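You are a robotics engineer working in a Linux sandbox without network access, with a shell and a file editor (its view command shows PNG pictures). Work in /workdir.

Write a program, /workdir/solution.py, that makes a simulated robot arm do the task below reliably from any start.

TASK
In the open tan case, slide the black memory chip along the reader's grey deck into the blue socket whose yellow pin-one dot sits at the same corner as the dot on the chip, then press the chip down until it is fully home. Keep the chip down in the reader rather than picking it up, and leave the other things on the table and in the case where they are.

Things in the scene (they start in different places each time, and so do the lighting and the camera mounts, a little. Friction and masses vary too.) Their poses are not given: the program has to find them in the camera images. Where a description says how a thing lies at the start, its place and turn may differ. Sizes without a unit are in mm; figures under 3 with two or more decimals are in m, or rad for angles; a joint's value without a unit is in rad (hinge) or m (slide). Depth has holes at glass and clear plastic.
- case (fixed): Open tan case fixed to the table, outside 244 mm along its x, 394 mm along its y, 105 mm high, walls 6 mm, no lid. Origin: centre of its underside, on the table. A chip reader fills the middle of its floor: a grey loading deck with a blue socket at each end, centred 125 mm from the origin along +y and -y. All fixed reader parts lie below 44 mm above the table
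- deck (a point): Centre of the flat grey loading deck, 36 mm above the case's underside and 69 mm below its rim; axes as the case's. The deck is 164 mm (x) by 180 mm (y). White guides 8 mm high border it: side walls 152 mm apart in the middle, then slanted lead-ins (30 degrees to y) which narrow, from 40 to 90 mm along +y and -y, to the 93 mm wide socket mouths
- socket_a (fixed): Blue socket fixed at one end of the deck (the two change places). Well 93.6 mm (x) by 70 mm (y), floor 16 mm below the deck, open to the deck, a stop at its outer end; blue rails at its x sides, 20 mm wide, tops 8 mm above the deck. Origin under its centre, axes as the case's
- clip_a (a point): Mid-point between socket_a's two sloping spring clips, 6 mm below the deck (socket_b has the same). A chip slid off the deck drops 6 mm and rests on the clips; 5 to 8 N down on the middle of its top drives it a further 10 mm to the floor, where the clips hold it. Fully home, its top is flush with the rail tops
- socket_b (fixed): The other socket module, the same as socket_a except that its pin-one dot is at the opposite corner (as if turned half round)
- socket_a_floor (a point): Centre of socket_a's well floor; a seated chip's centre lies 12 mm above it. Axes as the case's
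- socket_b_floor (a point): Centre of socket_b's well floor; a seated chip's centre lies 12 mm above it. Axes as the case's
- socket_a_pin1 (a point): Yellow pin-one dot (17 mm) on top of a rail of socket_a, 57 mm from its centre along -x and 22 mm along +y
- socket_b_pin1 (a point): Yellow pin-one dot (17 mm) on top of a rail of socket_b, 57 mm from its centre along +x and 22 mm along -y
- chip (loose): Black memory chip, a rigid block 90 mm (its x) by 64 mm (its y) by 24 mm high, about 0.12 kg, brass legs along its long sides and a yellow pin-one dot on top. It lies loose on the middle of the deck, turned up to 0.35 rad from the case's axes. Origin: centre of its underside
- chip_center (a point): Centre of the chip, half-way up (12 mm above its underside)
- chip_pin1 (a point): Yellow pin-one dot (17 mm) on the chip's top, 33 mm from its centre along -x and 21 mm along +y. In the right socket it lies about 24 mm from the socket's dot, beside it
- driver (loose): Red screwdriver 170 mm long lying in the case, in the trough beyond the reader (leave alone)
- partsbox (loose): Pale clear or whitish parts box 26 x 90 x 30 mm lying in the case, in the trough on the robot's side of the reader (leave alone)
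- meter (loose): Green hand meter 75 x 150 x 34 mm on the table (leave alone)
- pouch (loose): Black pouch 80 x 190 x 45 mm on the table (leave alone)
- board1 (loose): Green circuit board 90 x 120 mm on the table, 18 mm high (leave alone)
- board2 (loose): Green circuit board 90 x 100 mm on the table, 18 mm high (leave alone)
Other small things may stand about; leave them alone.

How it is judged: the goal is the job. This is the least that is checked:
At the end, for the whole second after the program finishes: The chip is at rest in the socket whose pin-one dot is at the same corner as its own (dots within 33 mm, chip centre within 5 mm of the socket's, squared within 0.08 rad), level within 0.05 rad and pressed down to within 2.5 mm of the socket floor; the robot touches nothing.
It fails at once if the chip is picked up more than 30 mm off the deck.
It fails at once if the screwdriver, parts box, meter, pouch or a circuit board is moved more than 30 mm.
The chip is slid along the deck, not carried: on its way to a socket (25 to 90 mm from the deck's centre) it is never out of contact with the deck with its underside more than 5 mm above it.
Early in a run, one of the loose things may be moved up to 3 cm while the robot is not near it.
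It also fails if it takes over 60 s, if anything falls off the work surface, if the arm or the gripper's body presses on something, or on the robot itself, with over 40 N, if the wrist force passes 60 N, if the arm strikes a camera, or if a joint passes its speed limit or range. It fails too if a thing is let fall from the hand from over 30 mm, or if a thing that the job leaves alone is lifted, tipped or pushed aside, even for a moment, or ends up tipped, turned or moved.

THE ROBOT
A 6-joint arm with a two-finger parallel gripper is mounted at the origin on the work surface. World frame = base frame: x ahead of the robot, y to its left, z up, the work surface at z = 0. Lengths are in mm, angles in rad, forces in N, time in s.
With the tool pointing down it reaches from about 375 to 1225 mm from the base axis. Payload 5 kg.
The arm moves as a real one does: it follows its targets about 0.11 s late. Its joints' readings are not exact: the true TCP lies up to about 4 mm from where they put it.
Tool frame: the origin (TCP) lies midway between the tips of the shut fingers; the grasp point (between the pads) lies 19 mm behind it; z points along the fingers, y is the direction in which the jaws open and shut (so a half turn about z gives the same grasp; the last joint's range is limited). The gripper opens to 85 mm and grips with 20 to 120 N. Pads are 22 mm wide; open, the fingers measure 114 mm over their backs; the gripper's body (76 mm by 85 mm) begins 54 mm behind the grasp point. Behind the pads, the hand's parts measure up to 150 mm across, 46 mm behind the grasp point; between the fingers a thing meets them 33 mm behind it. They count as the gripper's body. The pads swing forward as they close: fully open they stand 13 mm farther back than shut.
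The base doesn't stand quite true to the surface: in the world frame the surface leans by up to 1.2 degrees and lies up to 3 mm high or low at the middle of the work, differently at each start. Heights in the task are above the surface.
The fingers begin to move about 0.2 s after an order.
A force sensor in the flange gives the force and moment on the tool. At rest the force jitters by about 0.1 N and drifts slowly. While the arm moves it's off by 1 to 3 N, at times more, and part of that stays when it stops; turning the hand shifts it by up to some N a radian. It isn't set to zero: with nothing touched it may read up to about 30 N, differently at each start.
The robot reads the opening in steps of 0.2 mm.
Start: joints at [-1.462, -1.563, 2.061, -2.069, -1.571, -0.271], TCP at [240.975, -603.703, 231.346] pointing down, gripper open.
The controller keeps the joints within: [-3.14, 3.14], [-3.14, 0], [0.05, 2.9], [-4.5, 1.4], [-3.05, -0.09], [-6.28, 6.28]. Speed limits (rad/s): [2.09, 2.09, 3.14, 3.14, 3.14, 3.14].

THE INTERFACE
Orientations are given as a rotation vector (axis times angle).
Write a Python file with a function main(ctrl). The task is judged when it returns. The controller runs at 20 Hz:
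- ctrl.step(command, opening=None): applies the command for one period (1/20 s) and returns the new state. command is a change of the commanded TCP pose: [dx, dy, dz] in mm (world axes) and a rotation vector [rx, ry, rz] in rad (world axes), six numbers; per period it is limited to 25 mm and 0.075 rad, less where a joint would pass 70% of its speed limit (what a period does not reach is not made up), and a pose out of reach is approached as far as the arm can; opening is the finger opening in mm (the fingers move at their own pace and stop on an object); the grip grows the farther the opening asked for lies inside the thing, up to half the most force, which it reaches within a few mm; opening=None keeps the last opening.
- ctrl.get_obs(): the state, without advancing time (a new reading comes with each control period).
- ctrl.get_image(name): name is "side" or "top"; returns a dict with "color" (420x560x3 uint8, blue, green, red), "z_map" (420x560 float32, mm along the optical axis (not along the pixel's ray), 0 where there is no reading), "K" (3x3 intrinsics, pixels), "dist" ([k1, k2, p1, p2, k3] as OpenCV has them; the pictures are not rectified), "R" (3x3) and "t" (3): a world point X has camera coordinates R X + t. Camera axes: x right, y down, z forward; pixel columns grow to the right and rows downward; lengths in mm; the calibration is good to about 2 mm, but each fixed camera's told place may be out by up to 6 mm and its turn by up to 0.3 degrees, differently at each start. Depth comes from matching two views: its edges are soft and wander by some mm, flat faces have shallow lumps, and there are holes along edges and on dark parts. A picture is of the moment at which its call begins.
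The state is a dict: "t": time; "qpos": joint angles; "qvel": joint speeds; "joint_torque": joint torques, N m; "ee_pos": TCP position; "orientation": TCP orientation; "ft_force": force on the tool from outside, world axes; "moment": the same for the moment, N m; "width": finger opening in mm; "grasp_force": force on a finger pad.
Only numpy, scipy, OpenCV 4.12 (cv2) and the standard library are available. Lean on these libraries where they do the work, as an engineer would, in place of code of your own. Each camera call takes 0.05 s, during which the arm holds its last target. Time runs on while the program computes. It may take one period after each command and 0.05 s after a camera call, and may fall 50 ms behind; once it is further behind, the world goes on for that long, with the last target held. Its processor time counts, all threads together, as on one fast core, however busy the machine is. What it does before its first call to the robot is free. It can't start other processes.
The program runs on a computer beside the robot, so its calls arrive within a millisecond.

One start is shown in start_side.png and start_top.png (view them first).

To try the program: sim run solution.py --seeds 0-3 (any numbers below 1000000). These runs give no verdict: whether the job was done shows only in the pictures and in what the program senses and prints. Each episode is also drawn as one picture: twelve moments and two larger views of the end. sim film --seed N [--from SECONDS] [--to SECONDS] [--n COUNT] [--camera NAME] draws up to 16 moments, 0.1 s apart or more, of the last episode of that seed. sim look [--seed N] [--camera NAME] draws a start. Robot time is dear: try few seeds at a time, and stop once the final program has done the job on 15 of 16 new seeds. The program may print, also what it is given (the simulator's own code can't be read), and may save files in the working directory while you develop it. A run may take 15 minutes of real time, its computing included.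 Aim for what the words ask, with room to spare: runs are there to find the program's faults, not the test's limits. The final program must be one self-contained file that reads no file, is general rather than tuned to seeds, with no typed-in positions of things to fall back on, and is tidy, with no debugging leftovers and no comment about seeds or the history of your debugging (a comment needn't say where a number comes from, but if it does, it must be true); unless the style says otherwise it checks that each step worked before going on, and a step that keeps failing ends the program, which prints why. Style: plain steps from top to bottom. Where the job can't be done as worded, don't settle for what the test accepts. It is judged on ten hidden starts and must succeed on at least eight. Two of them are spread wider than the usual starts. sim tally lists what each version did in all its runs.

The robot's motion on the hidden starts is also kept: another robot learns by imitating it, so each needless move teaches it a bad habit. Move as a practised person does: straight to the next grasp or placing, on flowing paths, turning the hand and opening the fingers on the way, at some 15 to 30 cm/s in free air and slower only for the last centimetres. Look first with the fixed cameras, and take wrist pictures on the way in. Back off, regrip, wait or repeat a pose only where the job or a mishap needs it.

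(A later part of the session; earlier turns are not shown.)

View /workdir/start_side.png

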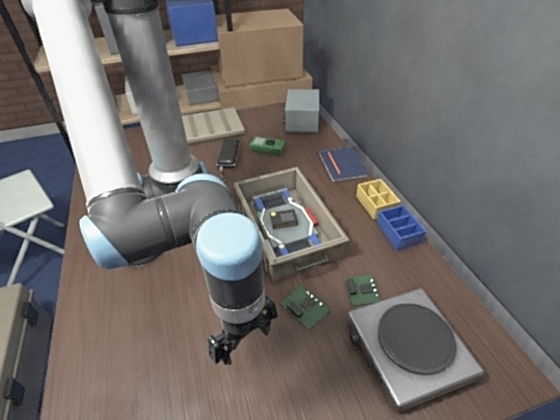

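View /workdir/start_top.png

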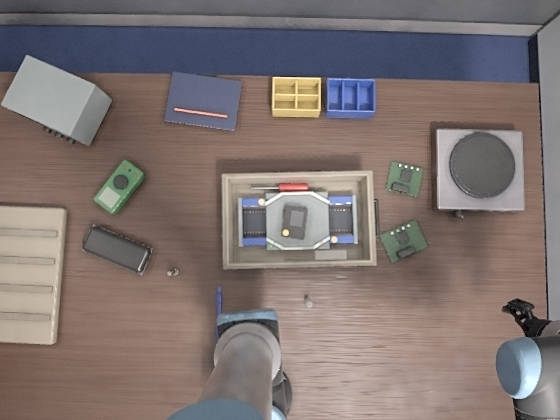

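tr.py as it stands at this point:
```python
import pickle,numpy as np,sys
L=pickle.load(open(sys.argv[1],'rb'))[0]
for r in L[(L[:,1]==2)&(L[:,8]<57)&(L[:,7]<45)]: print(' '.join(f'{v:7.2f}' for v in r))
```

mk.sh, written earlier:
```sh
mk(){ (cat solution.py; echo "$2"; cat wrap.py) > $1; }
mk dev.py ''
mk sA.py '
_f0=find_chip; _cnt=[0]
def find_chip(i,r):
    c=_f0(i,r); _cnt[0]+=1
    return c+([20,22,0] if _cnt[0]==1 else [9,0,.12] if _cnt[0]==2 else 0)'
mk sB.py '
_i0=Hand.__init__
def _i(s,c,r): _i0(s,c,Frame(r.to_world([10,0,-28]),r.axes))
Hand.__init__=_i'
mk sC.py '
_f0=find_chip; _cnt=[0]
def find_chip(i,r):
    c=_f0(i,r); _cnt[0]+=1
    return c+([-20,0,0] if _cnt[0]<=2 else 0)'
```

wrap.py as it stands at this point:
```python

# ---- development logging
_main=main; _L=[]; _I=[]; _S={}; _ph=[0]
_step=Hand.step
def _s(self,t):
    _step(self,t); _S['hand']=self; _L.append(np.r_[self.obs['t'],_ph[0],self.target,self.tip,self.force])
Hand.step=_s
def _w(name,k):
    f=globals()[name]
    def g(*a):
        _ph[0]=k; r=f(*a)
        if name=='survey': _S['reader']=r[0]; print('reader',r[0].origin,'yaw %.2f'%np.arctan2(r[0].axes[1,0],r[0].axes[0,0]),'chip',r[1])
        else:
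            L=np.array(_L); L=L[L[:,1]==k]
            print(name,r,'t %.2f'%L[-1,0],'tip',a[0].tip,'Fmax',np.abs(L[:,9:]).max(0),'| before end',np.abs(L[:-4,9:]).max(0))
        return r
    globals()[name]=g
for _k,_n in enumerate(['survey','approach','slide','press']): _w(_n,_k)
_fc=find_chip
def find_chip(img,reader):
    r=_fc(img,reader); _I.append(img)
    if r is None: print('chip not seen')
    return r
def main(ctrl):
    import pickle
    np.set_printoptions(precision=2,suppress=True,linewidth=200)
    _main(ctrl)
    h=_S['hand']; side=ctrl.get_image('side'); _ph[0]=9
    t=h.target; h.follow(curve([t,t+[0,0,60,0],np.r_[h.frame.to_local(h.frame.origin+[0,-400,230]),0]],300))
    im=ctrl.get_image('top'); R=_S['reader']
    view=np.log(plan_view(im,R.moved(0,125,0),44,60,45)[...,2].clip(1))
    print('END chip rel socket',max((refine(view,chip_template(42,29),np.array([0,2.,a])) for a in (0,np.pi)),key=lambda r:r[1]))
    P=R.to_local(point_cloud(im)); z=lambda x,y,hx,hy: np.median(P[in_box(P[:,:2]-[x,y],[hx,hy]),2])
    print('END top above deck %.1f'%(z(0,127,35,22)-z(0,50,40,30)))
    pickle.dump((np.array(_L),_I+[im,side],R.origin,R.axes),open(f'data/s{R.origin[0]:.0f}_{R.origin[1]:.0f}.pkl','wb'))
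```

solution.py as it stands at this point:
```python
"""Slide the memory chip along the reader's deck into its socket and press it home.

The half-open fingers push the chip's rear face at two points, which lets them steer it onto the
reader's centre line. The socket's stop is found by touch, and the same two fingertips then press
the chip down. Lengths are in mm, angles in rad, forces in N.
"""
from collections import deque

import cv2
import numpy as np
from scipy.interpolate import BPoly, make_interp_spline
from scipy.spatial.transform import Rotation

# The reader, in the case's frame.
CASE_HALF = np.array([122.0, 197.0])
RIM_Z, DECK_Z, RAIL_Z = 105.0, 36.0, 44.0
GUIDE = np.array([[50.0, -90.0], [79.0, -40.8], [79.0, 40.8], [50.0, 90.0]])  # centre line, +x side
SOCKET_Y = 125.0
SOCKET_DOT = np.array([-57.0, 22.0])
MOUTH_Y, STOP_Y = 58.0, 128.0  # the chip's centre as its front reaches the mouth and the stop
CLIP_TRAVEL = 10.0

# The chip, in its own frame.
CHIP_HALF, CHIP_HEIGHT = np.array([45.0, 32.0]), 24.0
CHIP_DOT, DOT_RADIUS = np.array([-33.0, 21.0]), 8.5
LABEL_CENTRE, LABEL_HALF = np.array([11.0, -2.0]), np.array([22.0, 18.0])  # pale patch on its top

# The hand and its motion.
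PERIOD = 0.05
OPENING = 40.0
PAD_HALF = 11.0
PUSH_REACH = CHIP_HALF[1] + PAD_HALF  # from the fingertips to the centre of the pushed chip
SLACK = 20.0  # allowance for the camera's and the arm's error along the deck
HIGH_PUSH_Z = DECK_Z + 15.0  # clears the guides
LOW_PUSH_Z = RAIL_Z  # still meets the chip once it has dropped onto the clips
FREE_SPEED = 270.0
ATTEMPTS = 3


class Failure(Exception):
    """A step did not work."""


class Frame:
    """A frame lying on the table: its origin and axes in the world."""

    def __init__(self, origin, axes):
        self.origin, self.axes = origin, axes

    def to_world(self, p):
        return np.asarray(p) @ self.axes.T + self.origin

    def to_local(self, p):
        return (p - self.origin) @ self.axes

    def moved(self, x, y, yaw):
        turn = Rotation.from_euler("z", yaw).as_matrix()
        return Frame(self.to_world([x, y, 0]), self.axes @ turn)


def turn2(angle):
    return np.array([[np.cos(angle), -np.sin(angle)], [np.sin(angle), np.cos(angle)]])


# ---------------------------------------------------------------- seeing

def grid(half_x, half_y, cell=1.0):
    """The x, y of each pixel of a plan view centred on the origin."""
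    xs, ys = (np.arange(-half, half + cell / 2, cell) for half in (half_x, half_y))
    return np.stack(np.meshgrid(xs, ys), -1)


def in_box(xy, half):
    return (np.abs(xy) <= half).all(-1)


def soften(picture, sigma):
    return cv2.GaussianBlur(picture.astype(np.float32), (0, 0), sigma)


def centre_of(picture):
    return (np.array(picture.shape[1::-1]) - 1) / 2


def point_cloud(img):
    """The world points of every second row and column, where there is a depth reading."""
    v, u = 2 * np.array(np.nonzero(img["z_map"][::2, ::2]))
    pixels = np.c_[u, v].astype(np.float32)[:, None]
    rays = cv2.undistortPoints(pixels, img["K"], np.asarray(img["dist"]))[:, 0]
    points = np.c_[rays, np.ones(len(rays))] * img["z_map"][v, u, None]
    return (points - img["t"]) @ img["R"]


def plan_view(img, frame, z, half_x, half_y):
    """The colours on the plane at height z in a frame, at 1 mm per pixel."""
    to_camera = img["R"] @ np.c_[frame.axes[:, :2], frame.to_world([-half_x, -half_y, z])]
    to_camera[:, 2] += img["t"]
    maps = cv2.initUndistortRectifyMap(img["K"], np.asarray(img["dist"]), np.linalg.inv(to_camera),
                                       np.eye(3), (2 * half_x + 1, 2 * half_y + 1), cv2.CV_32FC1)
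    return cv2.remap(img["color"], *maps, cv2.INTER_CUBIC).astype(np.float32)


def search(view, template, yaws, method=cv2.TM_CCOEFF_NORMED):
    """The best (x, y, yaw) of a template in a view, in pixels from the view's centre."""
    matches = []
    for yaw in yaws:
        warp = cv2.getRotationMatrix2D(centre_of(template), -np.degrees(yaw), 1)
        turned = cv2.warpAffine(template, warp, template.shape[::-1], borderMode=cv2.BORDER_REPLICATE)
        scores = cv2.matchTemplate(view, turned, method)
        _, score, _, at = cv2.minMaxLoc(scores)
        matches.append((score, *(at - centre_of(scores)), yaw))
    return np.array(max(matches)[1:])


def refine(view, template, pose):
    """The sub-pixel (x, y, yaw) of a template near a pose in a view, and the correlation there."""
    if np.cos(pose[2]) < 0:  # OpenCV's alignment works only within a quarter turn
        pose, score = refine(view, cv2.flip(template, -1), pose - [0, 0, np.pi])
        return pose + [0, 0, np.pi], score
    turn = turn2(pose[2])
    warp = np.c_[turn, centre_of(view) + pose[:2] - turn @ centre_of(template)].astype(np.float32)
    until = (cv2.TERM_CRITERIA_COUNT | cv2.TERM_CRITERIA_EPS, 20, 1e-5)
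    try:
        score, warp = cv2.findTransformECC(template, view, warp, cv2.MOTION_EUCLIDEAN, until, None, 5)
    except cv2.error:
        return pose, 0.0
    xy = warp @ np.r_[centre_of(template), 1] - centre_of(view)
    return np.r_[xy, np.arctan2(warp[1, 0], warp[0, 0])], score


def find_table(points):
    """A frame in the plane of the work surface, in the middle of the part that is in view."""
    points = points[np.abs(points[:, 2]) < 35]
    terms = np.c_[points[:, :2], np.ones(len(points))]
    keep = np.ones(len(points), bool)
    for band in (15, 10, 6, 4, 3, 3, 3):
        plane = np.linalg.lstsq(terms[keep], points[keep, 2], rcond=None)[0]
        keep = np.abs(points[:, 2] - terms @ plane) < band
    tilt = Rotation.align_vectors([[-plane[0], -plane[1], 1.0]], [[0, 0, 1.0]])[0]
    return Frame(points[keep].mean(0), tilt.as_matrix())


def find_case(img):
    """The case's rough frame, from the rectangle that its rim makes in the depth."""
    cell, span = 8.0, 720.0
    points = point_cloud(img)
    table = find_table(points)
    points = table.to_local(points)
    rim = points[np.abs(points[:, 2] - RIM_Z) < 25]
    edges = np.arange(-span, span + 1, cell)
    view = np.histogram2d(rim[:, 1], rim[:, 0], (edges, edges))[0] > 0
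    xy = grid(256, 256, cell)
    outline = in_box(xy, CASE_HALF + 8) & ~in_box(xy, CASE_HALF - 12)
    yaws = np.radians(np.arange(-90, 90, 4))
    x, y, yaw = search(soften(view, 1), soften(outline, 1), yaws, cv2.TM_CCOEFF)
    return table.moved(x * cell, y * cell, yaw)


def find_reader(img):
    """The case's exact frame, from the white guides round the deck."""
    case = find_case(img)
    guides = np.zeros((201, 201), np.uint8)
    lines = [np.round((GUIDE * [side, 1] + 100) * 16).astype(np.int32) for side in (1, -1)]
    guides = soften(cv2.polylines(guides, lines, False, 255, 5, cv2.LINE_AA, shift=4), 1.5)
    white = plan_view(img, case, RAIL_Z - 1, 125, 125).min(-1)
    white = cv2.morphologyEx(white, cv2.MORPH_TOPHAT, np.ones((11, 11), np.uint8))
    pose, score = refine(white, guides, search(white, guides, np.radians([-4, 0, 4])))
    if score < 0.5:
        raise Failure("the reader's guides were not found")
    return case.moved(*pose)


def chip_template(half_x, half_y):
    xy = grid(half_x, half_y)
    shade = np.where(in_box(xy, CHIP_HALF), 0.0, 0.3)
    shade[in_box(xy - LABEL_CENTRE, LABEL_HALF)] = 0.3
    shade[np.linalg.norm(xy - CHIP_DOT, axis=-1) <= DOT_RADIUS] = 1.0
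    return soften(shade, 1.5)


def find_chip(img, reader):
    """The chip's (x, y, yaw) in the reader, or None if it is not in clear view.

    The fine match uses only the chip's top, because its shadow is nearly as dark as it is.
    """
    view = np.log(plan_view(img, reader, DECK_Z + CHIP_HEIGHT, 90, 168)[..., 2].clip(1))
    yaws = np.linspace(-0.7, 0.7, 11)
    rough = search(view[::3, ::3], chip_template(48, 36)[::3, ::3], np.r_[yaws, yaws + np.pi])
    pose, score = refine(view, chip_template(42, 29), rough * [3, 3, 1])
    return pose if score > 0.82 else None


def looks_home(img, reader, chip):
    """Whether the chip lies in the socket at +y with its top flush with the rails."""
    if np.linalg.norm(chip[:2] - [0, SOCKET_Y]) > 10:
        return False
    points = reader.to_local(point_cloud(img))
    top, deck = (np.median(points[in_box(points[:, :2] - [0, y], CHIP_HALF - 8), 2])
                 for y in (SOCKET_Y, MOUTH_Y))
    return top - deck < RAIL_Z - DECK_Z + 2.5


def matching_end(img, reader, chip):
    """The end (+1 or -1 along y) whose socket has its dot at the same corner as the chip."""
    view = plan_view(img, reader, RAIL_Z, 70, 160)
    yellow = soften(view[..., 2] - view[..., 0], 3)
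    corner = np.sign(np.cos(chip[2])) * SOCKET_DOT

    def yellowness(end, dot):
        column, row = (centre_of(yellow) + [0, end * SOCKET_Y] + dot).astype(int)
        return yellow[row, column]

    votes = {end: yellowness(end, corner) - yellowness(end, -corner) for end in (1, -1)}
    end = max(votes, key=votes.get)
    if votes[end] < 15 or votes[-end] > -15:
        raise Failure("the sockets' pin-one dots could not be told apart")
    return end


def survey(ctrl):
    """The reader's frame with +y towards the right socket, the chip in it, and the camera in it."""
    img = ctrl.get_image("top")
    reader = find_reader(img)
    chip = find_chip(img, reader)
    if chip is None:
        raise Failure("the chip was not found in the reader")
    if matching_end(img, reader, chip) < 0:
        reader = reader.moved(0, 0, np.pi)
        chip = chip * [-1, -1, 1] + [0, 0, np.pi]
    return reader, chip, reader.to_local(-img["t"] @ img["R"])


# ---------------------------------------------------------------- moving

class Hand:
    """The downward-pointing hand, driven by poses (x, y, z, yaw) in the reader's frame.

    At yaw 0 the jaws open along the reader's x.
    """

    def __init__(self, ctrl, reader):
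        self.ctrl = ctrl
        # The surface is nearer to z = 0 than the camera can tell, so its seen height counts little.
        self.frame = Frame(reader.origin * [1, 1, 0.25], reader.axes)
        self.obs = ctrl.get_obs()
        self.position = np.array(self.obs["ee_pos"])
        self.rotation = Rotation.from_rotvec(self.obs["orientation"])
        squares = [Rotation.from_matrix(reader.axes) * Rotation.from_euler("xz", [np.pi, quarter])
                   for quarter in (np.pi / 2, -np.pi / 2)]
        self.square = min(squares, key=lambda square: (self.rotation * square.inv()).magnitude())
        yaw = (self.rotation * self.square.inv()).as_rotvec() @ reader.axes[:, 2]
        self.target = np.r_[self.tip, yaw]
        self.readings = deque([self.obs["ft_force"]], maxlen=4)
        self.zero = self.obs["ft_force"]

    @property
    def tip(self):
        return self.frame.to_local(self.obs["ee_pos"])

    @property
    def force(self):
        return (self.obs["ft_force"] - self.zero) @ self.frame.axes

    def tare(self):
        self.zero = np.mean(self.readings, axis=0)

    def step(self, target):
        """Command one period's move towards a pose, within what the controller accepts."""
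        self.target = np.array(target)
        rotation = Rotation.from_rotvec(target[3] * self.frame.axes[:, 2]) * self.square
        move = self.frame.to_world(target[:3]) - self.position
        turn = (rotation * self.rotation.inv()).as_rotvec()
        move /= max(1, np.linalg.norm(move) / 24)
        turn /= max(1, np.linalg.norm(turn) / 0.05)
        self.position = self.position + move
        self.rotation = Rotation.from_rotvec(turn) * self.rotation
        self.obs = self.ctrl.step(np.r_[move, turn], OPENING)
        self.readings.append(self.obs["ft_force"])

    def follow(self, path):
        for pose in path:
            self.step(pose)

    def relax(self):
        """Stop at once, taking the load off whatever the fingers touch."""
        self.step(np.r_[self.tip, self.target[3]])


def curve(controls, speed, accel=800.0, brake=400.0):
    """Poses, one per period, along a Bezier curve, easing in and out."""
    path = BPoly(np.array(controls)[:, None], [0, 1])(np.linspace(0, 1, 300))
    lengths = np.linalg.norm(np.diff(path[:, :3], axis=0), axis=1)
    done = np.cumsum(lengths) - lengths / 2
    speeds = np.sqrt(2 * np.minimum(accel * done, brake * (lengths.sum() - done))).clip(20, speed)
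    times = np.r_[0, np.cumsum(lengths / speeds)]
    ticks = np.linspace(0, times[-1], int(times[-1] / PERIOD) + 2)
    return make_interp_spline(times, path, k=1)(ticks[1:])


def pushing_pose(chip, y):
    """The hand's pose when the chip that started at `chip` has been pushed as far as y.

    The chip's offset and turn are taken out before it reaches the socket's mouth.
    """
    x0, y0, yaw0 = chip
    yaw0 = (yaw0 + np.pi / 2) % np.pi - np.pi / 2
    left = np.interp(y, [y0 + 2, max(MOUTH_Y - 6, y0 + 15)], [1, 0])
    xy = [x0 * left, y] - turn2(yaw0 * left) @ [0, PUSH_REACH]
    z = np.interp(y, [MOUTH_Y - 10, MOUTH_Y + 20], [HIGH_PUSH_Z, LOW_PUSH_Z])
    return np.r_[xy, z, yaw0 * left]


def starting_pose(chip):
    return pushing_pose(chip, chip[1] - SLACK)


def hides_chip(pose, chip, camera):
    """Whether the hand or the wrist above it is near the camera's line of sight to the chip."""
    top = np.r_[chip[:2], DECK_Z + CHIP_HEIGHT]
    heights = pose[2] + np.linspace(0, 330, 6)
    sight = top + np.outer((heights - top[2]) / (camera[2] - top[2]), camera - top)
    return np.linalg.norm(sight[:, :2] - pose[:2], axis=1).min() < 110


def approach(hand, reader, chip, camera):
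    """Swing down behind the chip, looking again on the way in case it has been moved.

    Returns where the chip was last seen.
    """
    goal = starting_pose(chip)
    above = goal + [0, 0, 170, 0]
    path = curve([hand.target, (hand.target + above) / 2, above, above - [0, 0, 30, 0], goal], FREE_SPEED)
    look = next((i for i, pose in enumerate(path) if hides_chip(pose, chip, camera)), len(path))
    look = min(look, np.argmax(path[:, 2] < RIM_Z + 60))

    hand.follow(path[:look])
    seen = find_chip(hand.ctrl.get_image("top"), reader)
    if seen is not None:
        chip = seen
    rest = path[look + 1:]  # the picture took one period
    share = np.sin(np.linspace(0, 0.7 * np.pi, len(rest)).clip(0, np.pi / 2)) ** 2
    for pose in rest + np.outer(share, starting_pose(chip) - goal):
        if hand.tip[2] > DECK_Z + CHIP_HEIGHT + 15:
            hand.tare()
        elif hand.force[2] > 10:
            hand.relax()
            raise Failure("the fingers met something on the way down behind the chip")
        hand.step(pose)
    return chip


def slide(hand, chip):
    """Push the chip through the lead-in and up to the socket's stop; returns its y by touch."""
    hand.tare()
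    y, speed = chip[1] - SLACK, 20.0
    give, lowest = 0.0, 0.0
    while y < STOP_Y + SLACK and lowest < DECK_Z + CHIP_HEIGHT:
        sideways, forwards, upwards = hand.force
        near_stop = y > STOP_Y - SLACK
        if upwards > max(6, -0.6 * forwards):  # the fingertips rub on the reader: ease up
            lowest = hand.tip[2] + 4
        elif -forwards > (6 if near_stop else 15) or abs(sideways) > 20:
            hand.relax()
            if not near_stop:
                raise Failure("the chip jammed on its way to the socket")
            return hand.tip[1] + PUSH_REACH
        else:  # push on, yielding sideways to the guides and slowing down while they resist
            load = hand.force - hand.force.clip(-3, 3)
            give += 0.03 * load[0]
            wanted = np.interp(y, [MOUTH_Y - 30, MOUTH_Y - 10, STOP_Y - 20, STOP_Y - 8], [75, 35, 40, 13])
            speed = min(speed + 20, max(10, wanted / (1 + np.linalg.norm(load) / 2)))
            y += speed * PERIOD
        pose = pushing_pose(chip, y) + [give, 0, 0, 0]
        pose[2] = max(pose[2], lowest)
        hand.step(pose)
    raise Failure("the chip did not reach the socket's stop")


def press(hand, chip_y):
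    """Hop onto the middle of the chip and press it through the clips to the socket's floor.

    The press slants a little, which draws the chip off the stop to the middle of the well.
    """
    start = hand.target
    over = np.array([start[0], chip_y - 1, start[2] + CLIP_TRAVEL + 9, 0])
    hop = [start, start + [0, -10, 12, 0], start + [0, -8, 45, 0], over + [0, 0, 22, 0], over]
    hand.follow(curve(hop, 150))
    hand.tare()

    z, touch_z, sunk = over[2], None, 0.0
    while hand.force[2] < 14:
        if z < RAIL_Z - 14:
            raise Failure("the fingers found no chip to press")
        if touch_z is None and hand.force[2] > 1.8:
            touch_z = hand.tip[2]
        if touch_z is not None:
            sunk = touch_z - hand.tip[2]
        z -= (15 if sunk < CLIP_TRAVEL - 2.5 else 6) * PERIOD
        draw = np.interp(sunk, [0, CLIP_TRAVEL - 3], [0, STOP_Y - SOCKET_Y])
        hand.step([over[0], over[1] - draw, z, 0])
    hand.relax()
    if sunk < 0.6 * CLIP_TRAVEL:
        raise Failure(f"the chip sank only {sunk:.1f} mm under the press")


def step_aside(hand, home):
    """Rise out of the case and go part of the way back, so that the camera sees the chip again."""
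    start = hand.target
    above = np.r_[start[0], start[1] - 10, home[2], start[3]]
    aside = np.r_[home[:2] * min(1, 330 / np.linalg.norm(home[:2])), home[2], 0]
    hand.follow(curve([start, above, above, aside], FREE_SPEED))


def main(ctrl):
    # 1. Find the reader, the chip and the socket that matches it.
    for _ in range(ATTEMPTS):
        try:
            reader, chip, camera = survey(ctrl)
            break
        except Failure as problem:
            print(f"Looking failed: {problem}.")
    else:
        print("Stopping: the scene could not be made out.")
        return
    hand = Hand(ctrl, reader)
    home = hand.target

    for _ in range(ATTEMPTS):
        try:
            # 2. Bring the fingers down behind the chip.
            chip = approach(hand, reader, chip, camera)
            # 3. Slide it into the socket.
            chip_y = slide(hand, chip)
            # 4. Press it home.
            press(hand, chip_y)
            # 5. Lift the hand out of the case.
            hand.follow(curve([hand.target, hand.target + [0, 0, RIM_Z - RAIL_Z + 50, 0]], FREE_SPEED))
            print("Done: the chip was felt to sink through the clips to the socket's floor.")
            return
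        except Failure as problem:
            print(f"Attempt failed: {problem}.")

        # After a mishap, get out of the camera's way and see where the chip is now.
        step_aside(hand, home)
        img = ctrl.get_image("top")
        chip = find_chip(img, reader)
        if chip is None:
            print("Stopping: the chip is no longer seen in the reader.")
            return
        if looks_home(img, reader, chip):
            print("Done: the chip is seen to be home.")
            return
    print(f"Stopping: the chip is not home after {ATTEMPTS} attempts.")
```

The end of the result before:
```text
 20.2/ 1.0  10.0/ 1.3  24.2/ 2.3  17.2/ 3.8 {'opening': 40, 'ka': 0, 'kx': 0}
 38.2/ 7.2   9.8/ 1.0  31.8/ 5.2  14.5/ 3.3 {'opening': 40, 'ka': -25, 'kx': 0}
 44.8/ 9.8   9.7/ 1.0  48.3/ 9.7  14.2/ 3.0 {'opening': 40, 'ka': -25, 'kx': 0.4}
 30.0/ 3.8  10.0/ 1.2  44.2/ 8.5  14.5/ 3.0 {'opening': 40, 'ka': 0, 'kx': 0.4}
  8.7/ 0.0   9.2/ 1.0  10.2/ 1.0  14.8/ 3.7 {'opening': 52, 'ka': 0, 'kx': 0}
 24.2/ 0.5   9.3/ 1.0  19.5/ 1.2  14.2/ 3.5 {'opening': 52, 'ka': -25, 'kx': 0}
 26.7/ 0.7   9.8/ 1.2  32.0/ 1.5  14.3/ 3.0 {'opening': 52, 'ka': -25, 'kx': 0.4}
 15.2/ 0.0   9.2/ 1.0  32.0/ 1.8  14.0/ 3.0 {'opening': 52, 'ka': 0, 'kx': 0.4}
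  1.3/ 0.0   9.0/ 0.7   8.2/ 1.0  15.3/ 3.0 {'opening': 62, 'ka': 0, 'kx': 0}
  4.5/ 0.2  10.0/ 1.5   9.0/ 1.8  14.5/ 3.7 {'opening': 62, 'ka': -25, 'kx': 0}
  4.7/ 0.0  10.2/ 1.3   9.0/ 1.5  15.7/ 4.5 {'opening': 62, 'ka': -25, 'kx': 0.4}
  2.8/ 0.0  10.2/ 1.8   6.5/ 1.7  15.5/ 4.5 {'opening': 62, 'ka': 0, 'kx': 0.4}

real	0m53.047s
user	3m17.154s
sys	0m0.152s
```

```bash
cd /workdir; time OMP_NUM_THREADS=1 python3 qs.py "[dict(opening=o,yb=yb,yba=yba,ya=ya) for o in (52,60) for yb,yba,ya in ((40,40,2),(52,30,2),(40,25,2),(30,45,2),(30,30,2),(40,40,-4),(40,40,7),(46,36,5))]+[dict(opening=60,yb=40,yba=40,ka=ka,kx=kx) for ka,kx in ((12,0),(-12,0),(0,-.2),(0,.2))]"
```

```text
 10.0/ 0.0  10.2/ 1.5  11.7/ 1.3  17.7/ 6.8 {'opening': 52, 'yb': 40, 'yba': 40, 'ya': 2}
 10.8/ 0.0   9.8/ 1.5  10.8/ 0.8  17.3/ 4.0 {'opening': 52, 'yb': 52, 'yba': 30, 'ya': 2}
 11.5/ 0.0  11.0/ 2.5  11.7/ 1.3  20.5/ 8.7 {'opening': 52, 'yb': 40, 'yba': 25, 'ya': 2}
 11.2/ 0.0  11.3/ 2.2  14.2/ 2.8  26.8/14.3 {'opening': 52, 'yb': 30, 'yba': 45, 'ya': 2}
 11.3/ 0.2  11.5/ 2.8  13.0/ 2.2  24.8/12.7 {'opening': 52, 'yb': 30, 'yba': 30, 'ya': 2}
 10.3/ 0.0  20.7/ 5.5  11.0/ 1.7  36.7/16.8 {'opening': 52, 'yb': 40, 'yba': 40, 'ya': -4}
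 10.7/ 0.0   7.7/ 0.5  12.2/ 2.0  18.7/ 7.5 {'opening': 52, 'yb': 40, 'yba': 40, 'ya': 7}
 11.0/ 0.0   8.5/ 0.8  12.2/ 1.2  15.5/ 4.3 {'opening': 52, 'yb': 46, 'yba': 36, 'ya': 5}
  1.0/ 0.0   9.8/ 1.3   6.0/ 2.2  17.5/ 6.7 {'opening': 60, 'yb': 40, 'yba': 40, 'ya': 2}
  0.8/ 0.0  10.0/ 1.2   3.7/ 0.7  17.0/ 3.8 {'opening': 60, 'yb': 52, 'yba': 30, 'ya': 2}
  1.3/ 0.0  11.0/ 2.2   5.7/ 2.5  20.3/ 8.0 {'opening': 60, 'yb': 40, 'yba': 25, 'ya': 2}
  1.7/ 0.2  11.3/ 1.7   8.8/ 6.0  27.0/14.7 {'opening': 60, 'yb': 30, 'yba': 45, 'ya': 2}
  1.7/ 0.2  11.2/ 2.3   8.3/ 5.5  25.5/13.0 {'opening': 60, 'yb': 30, 'yba': 30, 'ya': 2}
  2.7/ 0.7  20.7/ 5.0   7.2/ 2.3  36.7/16.5 {'opening': 60, 'yb': 40, 'yba': 40, 'ya': -4}
  0.5/ 0.0   7.5/ 0.2   8.5/ 4.3  18.5/ 7.3 {'opening': 60, 'yb': 40, 'yba': 40, 'ya': 7}
  0.5/ 0.0   8.2/ 0.5   5.2/ 1.3  15.0/ 3.8 {'opening': 60, 'yb': 46, 'yba': 36, 'ya': 5}
  1.5/ 0.3   9.7/ 1.7   5.0/ 2.7  17.5/ 6.7 {'opening': 60, 'yb': 40, 'yba': 40, 'ka': 12, 'kx': 0}
  2.2/ 0.2   9.8/ 1.3   6.0/ 3.0  17.5/ 6.3 {'opening': 60, 'yb': 40, 'yba': 40, 'ka': -12, 'kx': 0}
  1.0/ 0.2   9.8/ 1.5   7.2/ 4.0  17.0/ 5.8 {'opening': 60, 'yb': 40, 'yba': 40, 'ka': 0, 'kx': -0.2}
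  1.2/ 0.0   9.7/ 1.3   5.7/ 2.3  17.7/ 6.7 {'opening': 60, 'yb': 40, 'yba': 40, 'ka': 0, 'kx': 0.2}

real	1m16.068s
user	4m52.034s
sys	0m0.248s
```

```bash
cd /workdir; python3 - <<'E'
s=open('solution.py').read()
s=s.replace("OPENING = 40.0\n","WIDE, NARROW = 60.0, 40.0  # finger openings: leverage to steer the chip, room in the socket's mouth\n")
s=s.replace("HIGH_PUSH_Z = DECK_Z + 15.0  # clears the guides","HIGH_PUSH_Z = DECK_Z + 12.0  # clears the guides with the fingers wide")
s=s.replace("        self.zero = self.obs[\"ft_force\"]\n","        self.zero = self.obs[\"ft_force\"]\n        self.opening = WIDE\n")
s=s.replace("np.r_[move, turn], OPENING)","np.r_[move, turn], self.opening)")
s=s.replace('''    left = np.interp(y, [y0 + 2, max(MOUTH_Y - 6, y0 + 15)], [1, 0])
    xy = [x0 * left, y] - turn2(yaw0 * left) @ [0, PUSH_REACH]
''','''    x = np.interp(y, [y0 + 5, max(MOUTH_Y - 5, y0 + 17)], [x0, 0])
    yaw = np.interp(y, [y0 + 5, max(MOUTH_Y - 18, y0 + 17)], [yaw0, 0])
    xy = [x, y] - turn2(yaw) @ [0, PUSH_REACH]
''').replace("np.r_[xy, z, yaw0 * left]","np.r_[xy, z, yaw]")
s=s.replace("    goal = starting_pose(chip)\n","    hand.opening = WIDE\n    goal = starting_pose(chip)\n")
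a=s.index('def slide('); b=s.index('def press(')
s=s[:a]+'''def slide(hand, chip):
    """Push the chip through the lead-in and up to the socket's stop; returns its y by touch."""
    hand.tare()
    y, speed = chip[1] - SLACK, 20.0
    give, snags = np.zeros(4), 0
    while y < STOP_Y + SLACK:
        force = hand.force
        rubbing = y > MOUTH_Y and force[2] > max(5, -0.6 * force[1])
        if y > STOP_Y - SLACK and force[1] < -6 and not rubbing:
            hand.relax()
            return hand.tip[1] + PUSH_REACH

        # On a snag, take the load off and shift away from the guide or the deck that caused it.
        if np.linalg.norm(force) > 10:
            snags += 1
            if snags > ATTEMPTS:
                hand.relax()
                raise Failure("the chip jammed on its way to the socket")
            y -= hand.target[1] - hand.tip[1] + 1.5
            give += [4 * force[0] / np.linalg.norm(force), 0, 4 * rubbing, 0]
            hand.follow([pushing_pose(chip, y) + give] * 4)
            speed = 0.0
            continue

        # Otherwise push on, yielding sideways to the guides and slowing down while they resist.
        load = force - force.clip(-3, 3)
        give[0] += 0.03 * load[0]
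        wanted = np.interp(y, [MOUTH_Y - 50, MOUTH_Y - 25, STOP_Y - 20, STOP_Y - 8], [70, 32, 42, 13])
        speed = min(speed + 15, max(10, wanted / (1 + np.linalg.norm(load) / 2)))
        y += speed * PERIOD
        if y > MOUTH_Y + 12:
            hand.opening = NARROW
        hand.step(pushing_pose(chip, y) + give)
    raise Failure("the chip did not reach the socket's stop")


'''+s[b:]
open('solution.py','w').write(s)
E
cat >> mk.sh <<'X'
# D: push the chip part-way to a bad spot first (as a nudge would), then do the job
mk sD.py '
_m0=main
def main(ctrl):
    reader,chip,cam=survey(ctrl); hand=Hand(ctrl,reader); home=hand.target
    chip=approach(hand,reader,chip,cam); p=starting_pose(chip); sx=np.sign(chip[0])
    hand.follow(curve([p,p+[0,20,0,0]],60)); p=hand.target
    hand.follow(curve([p,p+[sx*13,24,0,0]],50)); step_aside(hand,home)
    for _ in range(5): hand.step(hand.target)
    _m0(ctrl)'
X
bash mk.sh; sim run sA.py --seeds 4-4; sim run sB.py --seeds 6-6;  sim run sD.py --seeds 0-1
```

```text
seed 4: stopped at 6.18 s: the force at the wrist passed 60 N (6.18 s)
  peaks (forces smoothed over 0.04 s; joint_speed as a share of its limit): {'wrist_N': 65.73, 'joint_speed': 0.3}
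  printed:
    reader [549.84 -75.59   1.09] yaw 2.97 chip [-27.7  -42.19   3.46]
    approach [  1.36 -20.04   3.57] t 3.55 tip [ 19.53 -79.08  52.16] Fmax [2.18 2.47 2.8 ] | before end [2.18 2.47 2.8 ]
seed 4 drawn, picture: /workdir/pics/film_30_4.png
1 run
seed 6: ran (14.47 s, 0.17 s of it while the program computed)
  peaks (forces smoothed over 0.04 s; joint_speed as a share of its limit): {'wrist_N': 54.31, 'joint_speed': 0.32}
  printed:
    reader [498.63  39.31   0.68] yaw -0.05 chip [11.5  13.74 -0.33]
    approach [11.19 13.52 -0.34] t 3.52 tip [ -3.25 -47.01  52.05] Fmax [2.07 3.88 1.87] | before end [2.07 3.88 1.87]
    slide 127.93495805080958 t 7.92 tip [-1.17 84.93 48.  ] Fmax [24.99 16.36 51.67] | before end [24.99 16.36 51.67]
    press None t 9.82 tip [ -0.6  124.01  53.98] Fmax [ 6.87  8.41 20.95] | before end [2.02 8.41 5.88]
    Done: the chip was felt to sink through the clips to the socket's floor.
    END chip rel socket (array([ 0.86, -0.04, -0.01]), 0.9772644592943256)
    END top above deck 8.9
seed 6 drawn, picture: /workdir/pics/film_31_6.png
1 run
seed 0: ran (20.0 s, 0.05 s of it while the program computed)
  peaks (forces smoothed over 0.04 s; joint_speed as a share of its limit): {'wrist_N': 22.8, 'joint_speed': 0.34}
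  printed:
    reader [525.63 -13.91   7.66] yaw 2.94 chip [10.39 -8.98  3.38]
    approach [10.37 -9.06  3.38] t 3.60 tip [ 20.81 -70.79  52.11] Fmax [2.33 3.3  1.91] | before end [2.33 3.3  1.91]
    reader [525.62 -13.88   7.75] yaw 2.94 chip [22.26 12.47  3.37]
    approach [22.32 12.51  3.37] t 9.60 tip [ 32.26 -49.35  52.08] Fmax [2.67 3.3  2.81] | before end [2.67 3.3  2.81]
    slide 131.33779634122897 t 13.90 tip [ 0.14 88.34 43.84] Fmax [ 2.88 15.89  2.83] | before end [2.88 3.48 2.83]
    press None t 16.15 tip [ -0.57 127.6   44.76] Fmax [ 7.52  8.31 24.38] | before end [2.02 8.31 5.77]
    Done: the chip was felt to sink through the clips to the socket's floor.
    END chip rel socket (array([-0.99,  1.94,  3.12]), 0.9705037395636876)
    END top above deck 9.7
seed 1: ran (20.5 s)
  peaks (forces smoothed over 0.04 s; joint_speed as a share of its limit): {'wrist_N': 19.75, 'joint_speed': 0.29}
  printed:
    reader [617.58  -5.59  -3.68] yaw -2.96 chip [-6.91 10.35  2.87]
    approach [-7.04 10.18  2.87] t 3.70 tip [-18.36 -51.3   52.09] Fmax [2.72 2.65 2.33] | before end [2.72 2.65 2.33]
    reader [617.66  -5.75  -3.63] yaw -2.96 chip [-13.4   24.31   2.86]
    approach [-13.35  24.27   2.86] t 9.70 tip [-25.19 -37.07  52.06] Fmax [2.72 2.65 2.33] | before end [2.72 2.65 2.33]
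    slide 138.5152382787125 t 14.40 tip [ 0.05 95.52 43.81] Fmax [ 2.25 13.88  3.09] | before end [2.09 4.01 2.7 ]
    press None t 16.70 tip [ -0.54 134.96  43.75] Fmax [ 4.95  7.4  21.  ] | before end [1.45 7.4  5.45]
    Done: the chip was felt to sink through the clips to the socket's floor.
    END chip rel socket (array([-0.81,  1.84,  3.13]), 0.9689997440801751)
    END top above deck 7.0
seed 0 drawn, picture: /workdir/pics/film_33_0.png
seed 1 drawn, picture: /workdir/pics/film_33_1.png
2 run
```

```bash
cd /workdir; python3 tr.py data/s499_39.pkl | tail -48; sim film --seed 4 --from 4.7 --to 6.2 --n 6 --camera side
```

View /workdir/pics/film_30_4.png

```text
   3.92    2.00   -3.09  -22.82   48.00   -0.34   -3.08  -29.39   47.99   -0.80   -1.45   -0.41
   3.97    2.00   -2.46  -20.49   48.00   -0.31   -3.06  -26.21   48.00    0.01    0.27   -0.19
   4.02    2.00   -1.63  -18.43   48.00   -0.27   -2.83  -23.37   48.00   -0.17   -0.90    0.27
   4.07    2.00   -0.85  -16.46   48.00   -0.23   -2.31  -20.91   48.01   -0.57   -0.88    0.23
   4.12    2.00   -0.11  -14.60   48.00   -0.20   -1.61  -18.72   48.02   -0.57   -0.38   -0.24
   4.17    2.00    0.58  -12.83   48.00   -0.16   -0.88  -16.71   48.02   -0.26   -0.35   -0.37
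   4.22    2.00    1.22  -11.16   48.00   -0.13   -0.15  -14.82   48.02   -0.19    0.13    0.28
   4.27    2.00    1.82   -9.58   48.00   -0.11    0.54  -13.05   48.03   -0.49    0.17    1.37
   4.32    2.00    2.38   -8.08   48.00   -0.08    1.19  -11.37   48.03   -0.54    0.09    0.44
   4.37    2.00    2.94   -6.55   48.00   -0.06    1.80   -9.77   48.03    0.14    0.74    0.08
   4.42    2.00    3.51   -4.97   48.00   -0.03    2.38   -8.22   48.03   -1.28    0.14    0.07
   4.47    2.00    4.09   -3.36   48.00   -0.01    2.95   -6.66   48.03   -0.86   -0.40   -0.02
   4.52    2.00    3.80   -1.72   48.00    0.00    3.51   -5.09   48.04   -0.97   -0.67    0.51
   4.57    2.00    3.26   -0.06   48.00    0.00    3.77   -3.49   48.05   -0.20   -0.17    0.74
   4.62    2.00    2.72    1.61   48.00    0.00    3.65   -1.86   48.04   -0.65   -0.21    0.36
   4.67    2.00    2.18    3.28   48.00    0.00    3.28   -0.21   48.04   -0.59   -0.50    0.97
   4.72    2.00    1.63    4.97   48.00    0.00    2.79    1.46   48.04   -0.79   -0.03    0.19
   4.77    2.00    1.08    6.67   47.78    0.00    2.27    3.14   48.03   -0.87   -0.81    0.86
   4.82    2.00    0.52    8.38   47.55    0.00    1.74    4.83   47.96   -0.41    0.48    0.67
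   4.87    2.00    0.00   10.11   47.32    0.00    1.19    6.53   47.80   -0.38    0.16    0.29
   4.92    2.00    0.00   11.84   47.09    0.00    0.66    8.24   47.59   -0.41   -0.03    0.21
   4.97    2.00    0.00   13.59   46.86    0.00    0.30    9.97   47.36   -0.75   -0.34    0.64
   5.02    2.00    0.00   15.34   46.62    0.00    0.14   11.70   47.13   -1.12    0.36    0.95
   5.07    2.00    0.00   17.11   46.39    0.00    0.08   13.44   46.90   -0.74   -0.24    0.65
   5.12    2.00    0.00   18.89   46.15    0.00    0.06   15.20   46.67   -0.27   -0.30    0.34
   5.17    2.00    0.00   20.68   45.91    0.00    0.05   16.97   46.44   -0.49   -0.25    0.22
   5.22    2.00    0.00   22.49   45.67    0.00    0.05   18.75   46.20   -1.43    0.04    0.26
   5.27    2.00    0.00   24.31   45.43    0.00    0.05   20.54   45.96   -1.05   -0.25    0.17
   5.32    2.00    0.00   26.13   45.18    0.00    0.05   22.34   45.72   -0.80   -0.10    0.76
   5.37    2.00    0.00   27.98   44.94    0.00    0.05   24.16   45.48   -0.71   -0.16    0.57
   5.42    2.00    0.00   29.83   44.69    0.00    0.05   25.99   45.23   -0.52   -0.07    0.48
   5.47    2.00    0.00   31.69   44.44    0.00    0.05   27.83   44.99   -0.44   -0.15    1.02
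   5.52    2.00    0.00   33.57   44.19    0.00    0.05   29.68   44.74   -0.67   -0.02    1.30
   5.57    2.00    0.00   35.46   44.00    0.00    0.03   31.55   44.48   -0.44   -1.06    0.44
   5.62    2.00    0.00   37.37   44.00    0.00    0.30   33.20   44.48  -10.31   -9.75   32.47
   5.67    2.00   -1.16   31.70   48.44    0.00    1.07   34.09   45.41  -24.99  -16.36   51.67
   5.72    2.00   -1.16   31.70   48.44    0.00   -0.01   33.82   46.26   -1.31    1.30    0.04
   5.77    2.00   -1.16   31.70   48.44    0.00   -0.69   32.88   47.38   -1.86    0.74    0.77
   5.82    2.00   -1.16   31.70   48.44    0.00   -0.92   32.20   48.06   -1.37    0.41    0.13
   5.87    2.00   -1.16   32.45   48.34    0.00   -1.03   31.92   48.33   -0.59    0.48   -0.39
   5.92    2.00   -1.16   33.95   48.14    0.00   -1.08   32.15   48.39   -0.65    0.21   -0.14
   5.97    2.00   -1.16   35.85   48.00    0.00   -1.11   32.90   48.31   -0.69    0.78   -0.45
   6.02    2.00   -1.16   37.75   48.00    0.00   -1.13   34.21   48.17   -1.32   -0.23    0.11
   6.07    2.00   -1.16   39.67   48.00    0.00   -1.16   35.83   48.07   -1.34    0.05    0.65
   6.12    2.00   -1.16   41.60   48.00    0.00   -1.17   37.64   48.03   -1.75   -0.38    0.62
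   6.17    2.00   -1.16   43.55   48.00    0.00   -1.18   39.53   48.00   -0.90   -0.29    0.18
   6.22    2.00   -1.16   45.50   48.00    0.00   -1.18   41.45   47.99   -1.21    0.23    0.96
   6.27    2.00   -1.16   47.47   48.00    0.00   -1.17   43.39   48.00   -1.37   -0.09    1.34
picture: /workdir/pics/part_1_4.png
```

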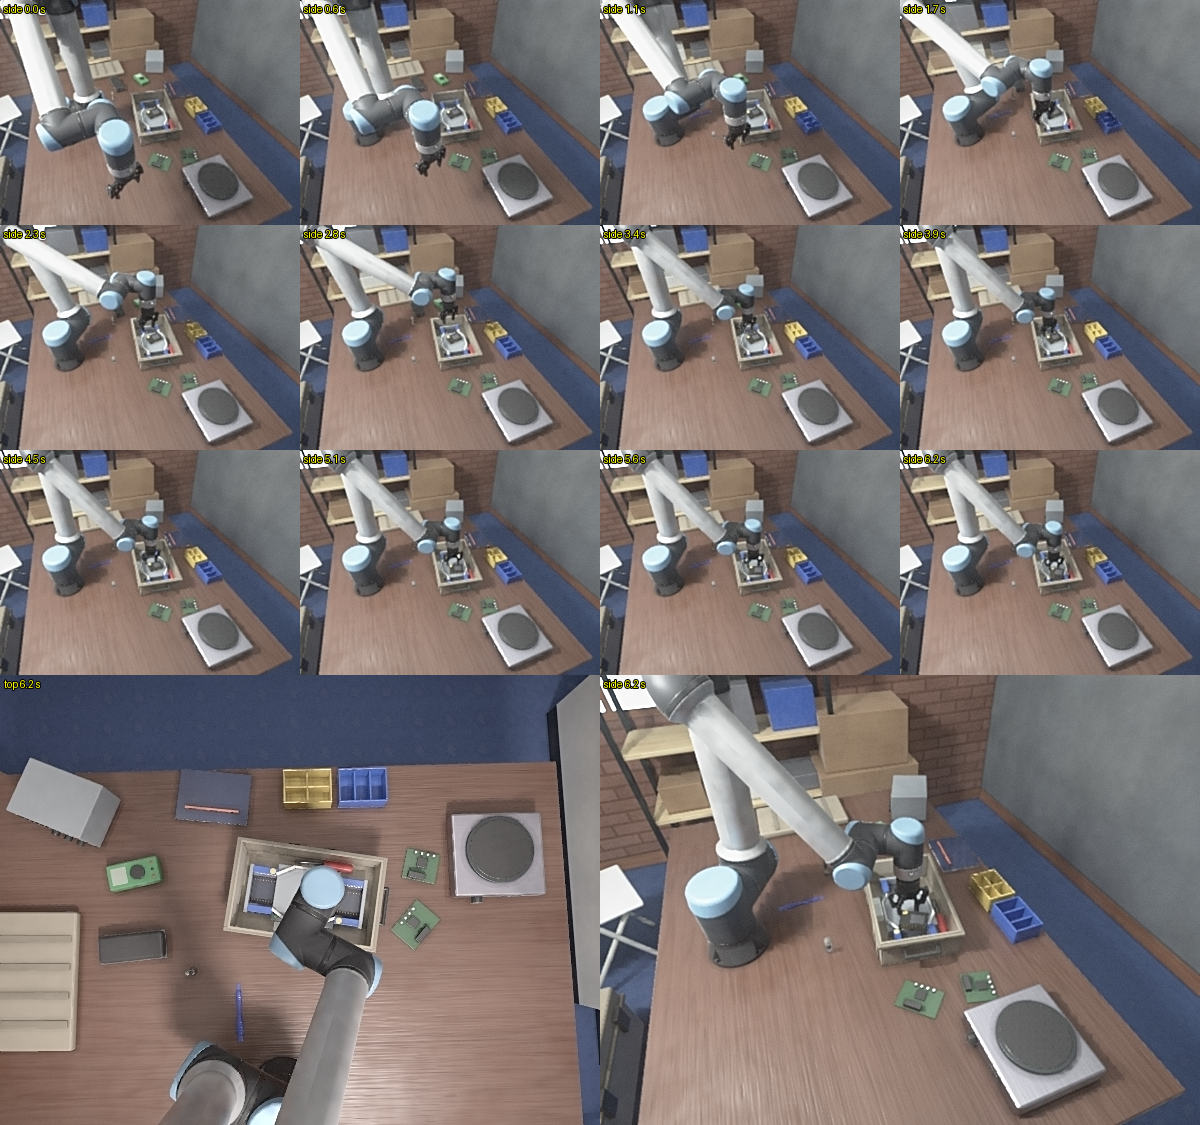

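```bash
cd /workdir; python3 - <<'E'
s=open('solution.py').read()
s=s.replace("WIDE, NARROW = 60.0, 40.0  # finger openings: leverage to steer the chip, room in the socket's mouth\n","OPENING = 55.0  # wide enough to steer the chip, narrow enough for the socket's mouth\n")
s=s.replace("HIGH_PUSH_Z = DECK_Z + 12.0  # clears the guides with the fingers wide","HIGH_PUSH_Z = DECK_Z + 13.0  # clears the guides")
s=s.replace("LOW_PUSH_Z = RAIL_Z  #","LOW_PUSH_Z = DECK_Z + 7.0  #")
s=s.replace("        self.opening = WIDE\n","").replace("self.opening)","OPENING)").replace("    hand.opening = WIDE\n","")
s=s.replace("        if y > MOUTH_Y + 12:\n            hand.opening = NARROW\n","")
open('solution.py','w').write(s)
w=open('wrap.py').read()
w=w.replace("Hand.step=_s","""    if _ph[0]==2 and np.linalg.norm(self.force)>5 and self.tip[1]<78: print('  ',_L[-1])
Hand.step=_s""")
open('wrap.py','w').write(w)
E
bash mk.sh; sim run sA.py --seeds 4-4; sim run sB.py --seeds 6-6
```

```text
seed 4: ran (20.75 s)
  peaks (forces smoothed over 0.04 s; joint_speed as a share of its limit): {'wrist_N': 16.83, 'joint_speed': 0.3}
  printed:
    reader [549.84 -75.59   1.09] yaw 2.97 chip [-27.7  -42.19   3.46]
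    approach [  1.36 -20.04   3.57] t 3.55 tip [ 19.53 -79.08  53.16] Fmax [2.2  2.45 2.75] | before end [2.2  2.45 2.75]
       [ 5.3   2.    0.05  7.37 48.53  0.    0.18  3.75 48.92  4.7  -6.96  4.56]
       [ 5.35  2.    0.09  7.89 48.42  0.    0.33  5.14 48.66  7.48 -9.43  6.41]
       [  5.4    2.     2.37   3.64  49.     0.     0.53   6.08  48.43   6.94 -10.29   7.14]
       [ 5.8   2.    2.25 10.8  47.84  0.    2.36  7.42 48.44  4.3  -6.39  4.2 ]
       [ 5.85  2.    2.28 11.4  47.72  0.    2.48  8.79 48.07  5.92 -7.67  5.16]
       [ 5.9   2.    4.5   7.29 48.54  0.    2.65  9.75 47.8   5.17 -6.07  4.6 ]
       [ 6.3   2.    4.44 14.77 47.05  0.    4.51 11.13 47.73  4.36 -5.52  4.29]
       [ 6.35  2.    4.48 15.46 46.91  0.    4.64 12.61 47.32  6.06 -6.6   5.15]
       [ 6.4   2.    6.83 11.11 51.78  0.    4.9  13.66 47.13  4.65 -5.28  2.79]
       [ 6.8   2.    6.83 18.66 50.27  0.    6.85 15.01 50.98  3.7  -5.72  3.18]
       [ 6.85  2.    6.85 19.4  50.12  0.    6.99 16.51 50.57  4.99 -7.25  4.51]
       [ 6.9   2.    6.91 19.92 50.02  0.    7.11 17.76 50.23  5.24 -8.28  5.37]
       [ 6.95  2.    7.11 17.76 50.23  0.    7.22 18.55 50.    5.7  -7.62  5.58]
    Attempt failed: the chip jammed on its way to the socket.
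    approach [-1.93 59.45  3.12] t 11.30 tip [-2.86 -3.54 53.15] Fmax [3.33 3.1  2.75] | before end [3.33 3.1  2.75]
    slide 132.12250020790347 t 14.70 tip [ 0.05 89.12 42.85] Fmax [ 7.48 17.44  7.14] | before end [ 7.48 10.29  7.14]
    press None t 16.90 tip [ -0.5  128.4   43.98] Fmax [ 5.04  9.18 18.51] | before end [1.97 9.18 4.8 ]
    Done: the chip was felt to sink through the clips to the socket's floor.
    END chip rel socket (array([-0.14,  1.94,  3.11]), 0.9644328498330983)
    END top above deck 8.7
seed 4 drawn, picture: /workdir/pics/film_34_4.png
1 run
seed 6: ran (15.95 s)
  peaks (forces smoothed over 0.04 s; joint_speed as a share of its limit): {'wrist_N': 20.2, 'joint_speed': 0.32}
  printed:
    reader [498.63  39.31   0.68] yaw -0.05 chip [11.5  13.74 -0.33]
    approach [11.15 13.5  -0.34] t 3.35 tip [ -3.33 -47.01  53.05] Fmax [2.86 2.52 2.12] | before end [2.86 2.52 2.12]
       [ 5.5   2.    0.   39.25 43.    0.    0.18 35.09 43.29 -1.44 -5.76  5.83]
       [ 5.55  2.    0.   39.9  43.    0.    0.32 36.87 43.29 -0.87 -5.33  5.56]
       [ 5.6   2.    0.   40.61 43.    0.    0.37 38.29 43.3  -0.77 -5.13  4.97]
       [ 5.65  2.    0.   41.4  43.    0.    0.39 39.32 43.3  -0.31 -4.95  4.85]
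       [ 5.7   2.    0.   42.22 43.    0.    0.4  40.19 43.31 -0.79 -4.66  4.92]
       [ 5.75  2.    0.   43.08 43.    0.    0.41 41.02 43.31 -1.27 -4.67  5.06]
       [ 5.8   2.    0.   43.92 43.    0.    0.42 41.85 43.31 -1.43 -5.19  4.75]
       [ 5.85  2.    0.   44.74 43.    0.    0.42 42.69 43.31 -0.86 -5.43  4.72]
       [ 5.9   2.    0.   45.53 43.    0.    0.43 43.52 43.32 -0.44 -4.87  4.61]
       [ 5.95  2.    0.   46.41 43.    0.    0.43 44.33 43.32 -0.5  -4.75  4.67]
       [ 6.    2.    0.   47.3  43.    0.    0.43 45.16 43.32 -0.89 -4.9   4.53]
       [ 6.05  2.    0.   48.2  43.    0.    0.44 46.03 43.32 -0.83 -4.79  5.17]
       [ 6.1   2.    0.   49.02 43.    0.    0.44 46.91 43.33 -1.1  -5.16  5.54]
       [ 6.15  2.    0.   49.77 43.    0.    0.44 47.77 43.33 -0.66 -4.73  5.43]
       [ 6.2   2.    0.   50.57 43.    0.    0.45 48.58 43.33 -0.75 -5.05  5.53]
       [ 6.25  2.    0.   51.33 43.    0.    0.45 49.38 43.33 -0.65 -4.81  5.93]
       [ 6.3   2.    0.   52.07 43.    0.    0.46 50.16 43.34 -0.78 -4.98  5.42]
       [ 6.35  2.    0.   52.86 43.    0.    0.46 50.92 43.34 -0.73 -5.03  5.43]
       [ 6.4   2.    0.   53.64 43.    0.    0.46 51.69 43.34 -1.47 -5.45  5.1 ]
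       [ 6.45  2.    0.   54.41 43.    0.    0.46 52.46 43.34 -1.2  -5.9   5.31]
       [ 6.5   2.    0.   55.13 43.    0.    0.47 53.23 43.35 -1.12 -5.61  5.06]
       [ 6.55  2.    0.   55.89 43.    0.    0.47 53.98 43.35 -1.35 -5.99  5.38]
       [ 6.6   2.    0.   56.59 43.    0.    0.47 54.73 43.35 -0.63 -5.74  5.24]
       [ 6.65  2.    0.   57.33 43.    0.    0.48 55.46 43.35 -1.19 -5.79  4.94]
       [ 6.7   2.    0.   58.09 43.    0.    0.48 56.19 43.35 -0.53 -5.71  5.15]
       [ 6.75  2.    0.   58.84 43.    0.    0.48 56.93 43.36 -0.5  -5.28  5.41]
       [ 6.8   2.    0.   59.61 43.    0.    0.49 57.67 43.36 -0.56 -5.81  5.63]
       [ 6.85  2.    0.   60.32 43.    0.    0.48 58.4  43.36 -0.75 -6.26  5.75]
       [ 6.9   2.    0.   60.98 43.    0.    0.49 59.13 43.36 -0.9  -6.86  6.  ]
       [ 6.95  2.    0.   61.58 43.    0.    0.49 59.83 43.36 -0.84 -6.36  6.25]
       [ 7.    2.    0.   62.2  43.    0.    0.49 60.49 43.36 -1.22 -6.67  6.07]
       [ 7.05  2.    0.   62.82 43.    0.    0.49 61.12 43.36 -1.53 -6.37  6.19]
       [ 7.1   2.    0.   63.45 43.    0.    0.5  61.74 43.37 -1.5  -6.76  6.27]
       [ 7.15  2.    0.   64.04 43.    0.    0.5  62.36 43.37 -1.08 -7.14  6.29]
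       [ 7.2   2.    0.   64.62 43.    0.    0.5  62.97 43.37 -0.99 -7.24  6.27]
       [ 7.25  2.    0.   65.19 43.    0.    0.51 63.57 43.37 -0.92 -6.82  6.1 ]
       [ 7.3   2.    0.   65.79 43.    0.    0.51 64.16 43.38 -0.9  -6.69  6.86]
       [ 7.35  2.    0.   66.34 43.    0.    0.51 64.74 43.38 -1.1  -6.9   6.49]
       [ 7.4   2.    0.   66.87 43.    0.    0.52 65.31 43.38 -0.53 -6.92  6.59]
       [ 7.45  2.    0.   67.38 43.    0.    0.52 65.86 43.38 -0.8  -6.9   6.25]
       [ 7.5   2.    0.   67.9  43.    0.    0.52 66.4  43.38 -0.83 -7.35  6.08]
       [ 7.55  2.    0.   68.4  43.    0.    0.53 66.92 43.39 -0.48 -7.39  6.13]
       [ 7.6   2.    0.   68.9  43.    0.    0.53 67.43 43.39 -0.63 -7.37  6.21]
       [ 7.65  2.    0.   69.4  43.    0.    0.53 67.93 43.39 -0.46 -7.1   6.42]
       [ 7.7   2.    0.   69.9  43.    0.    0.53 68.44 43.39 -0.46 -6.63  6.83]
       [ 7.75  2.    0.   70.4  43.    0.    0.53 68.93 43.39 -0.33 -7.    6.43]
       [ 7.8   2.    0.   70.9  43.    0.    0.54 69.43 43.39 -0.78 -7.15  6.51]
       [ 7.85  2.    0.   71.4  43.    0.    0.54 69.93 43.39 -0.71 -6.74  6.55]
       [ 7.9   2.    0.   71.9  43.    0.    0.54 70.43 43.4  -0.79 -7.22  6.71]
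       [ 7.95  2.    0.   72.4  43.    0.    0.54 70.93 43.4  -0.76 -7.28  6.83]
    slide 127.99431035466354 t 9.30 tip [-0.35 84.99 46.98] Fmax [ 4.02 20.32  6.86] | before end [1.53 7.39 6.86]
    press None t 11.30 tip [  0.26 124.07  51.48] Fmax [ 6.47 11.08 21.98] | before end [ 1.49 11.08  6.11]
    Done: the chip was felt to sink through the clips to the socket's floor.
    END chip rel socket (array([ 0.88, -0.02, -0.01]), 0.9761181158795472)
    END top above deck 8.9
seed 6 drawn, picture: /workdir/pics/film_35_6.png
1 run
```

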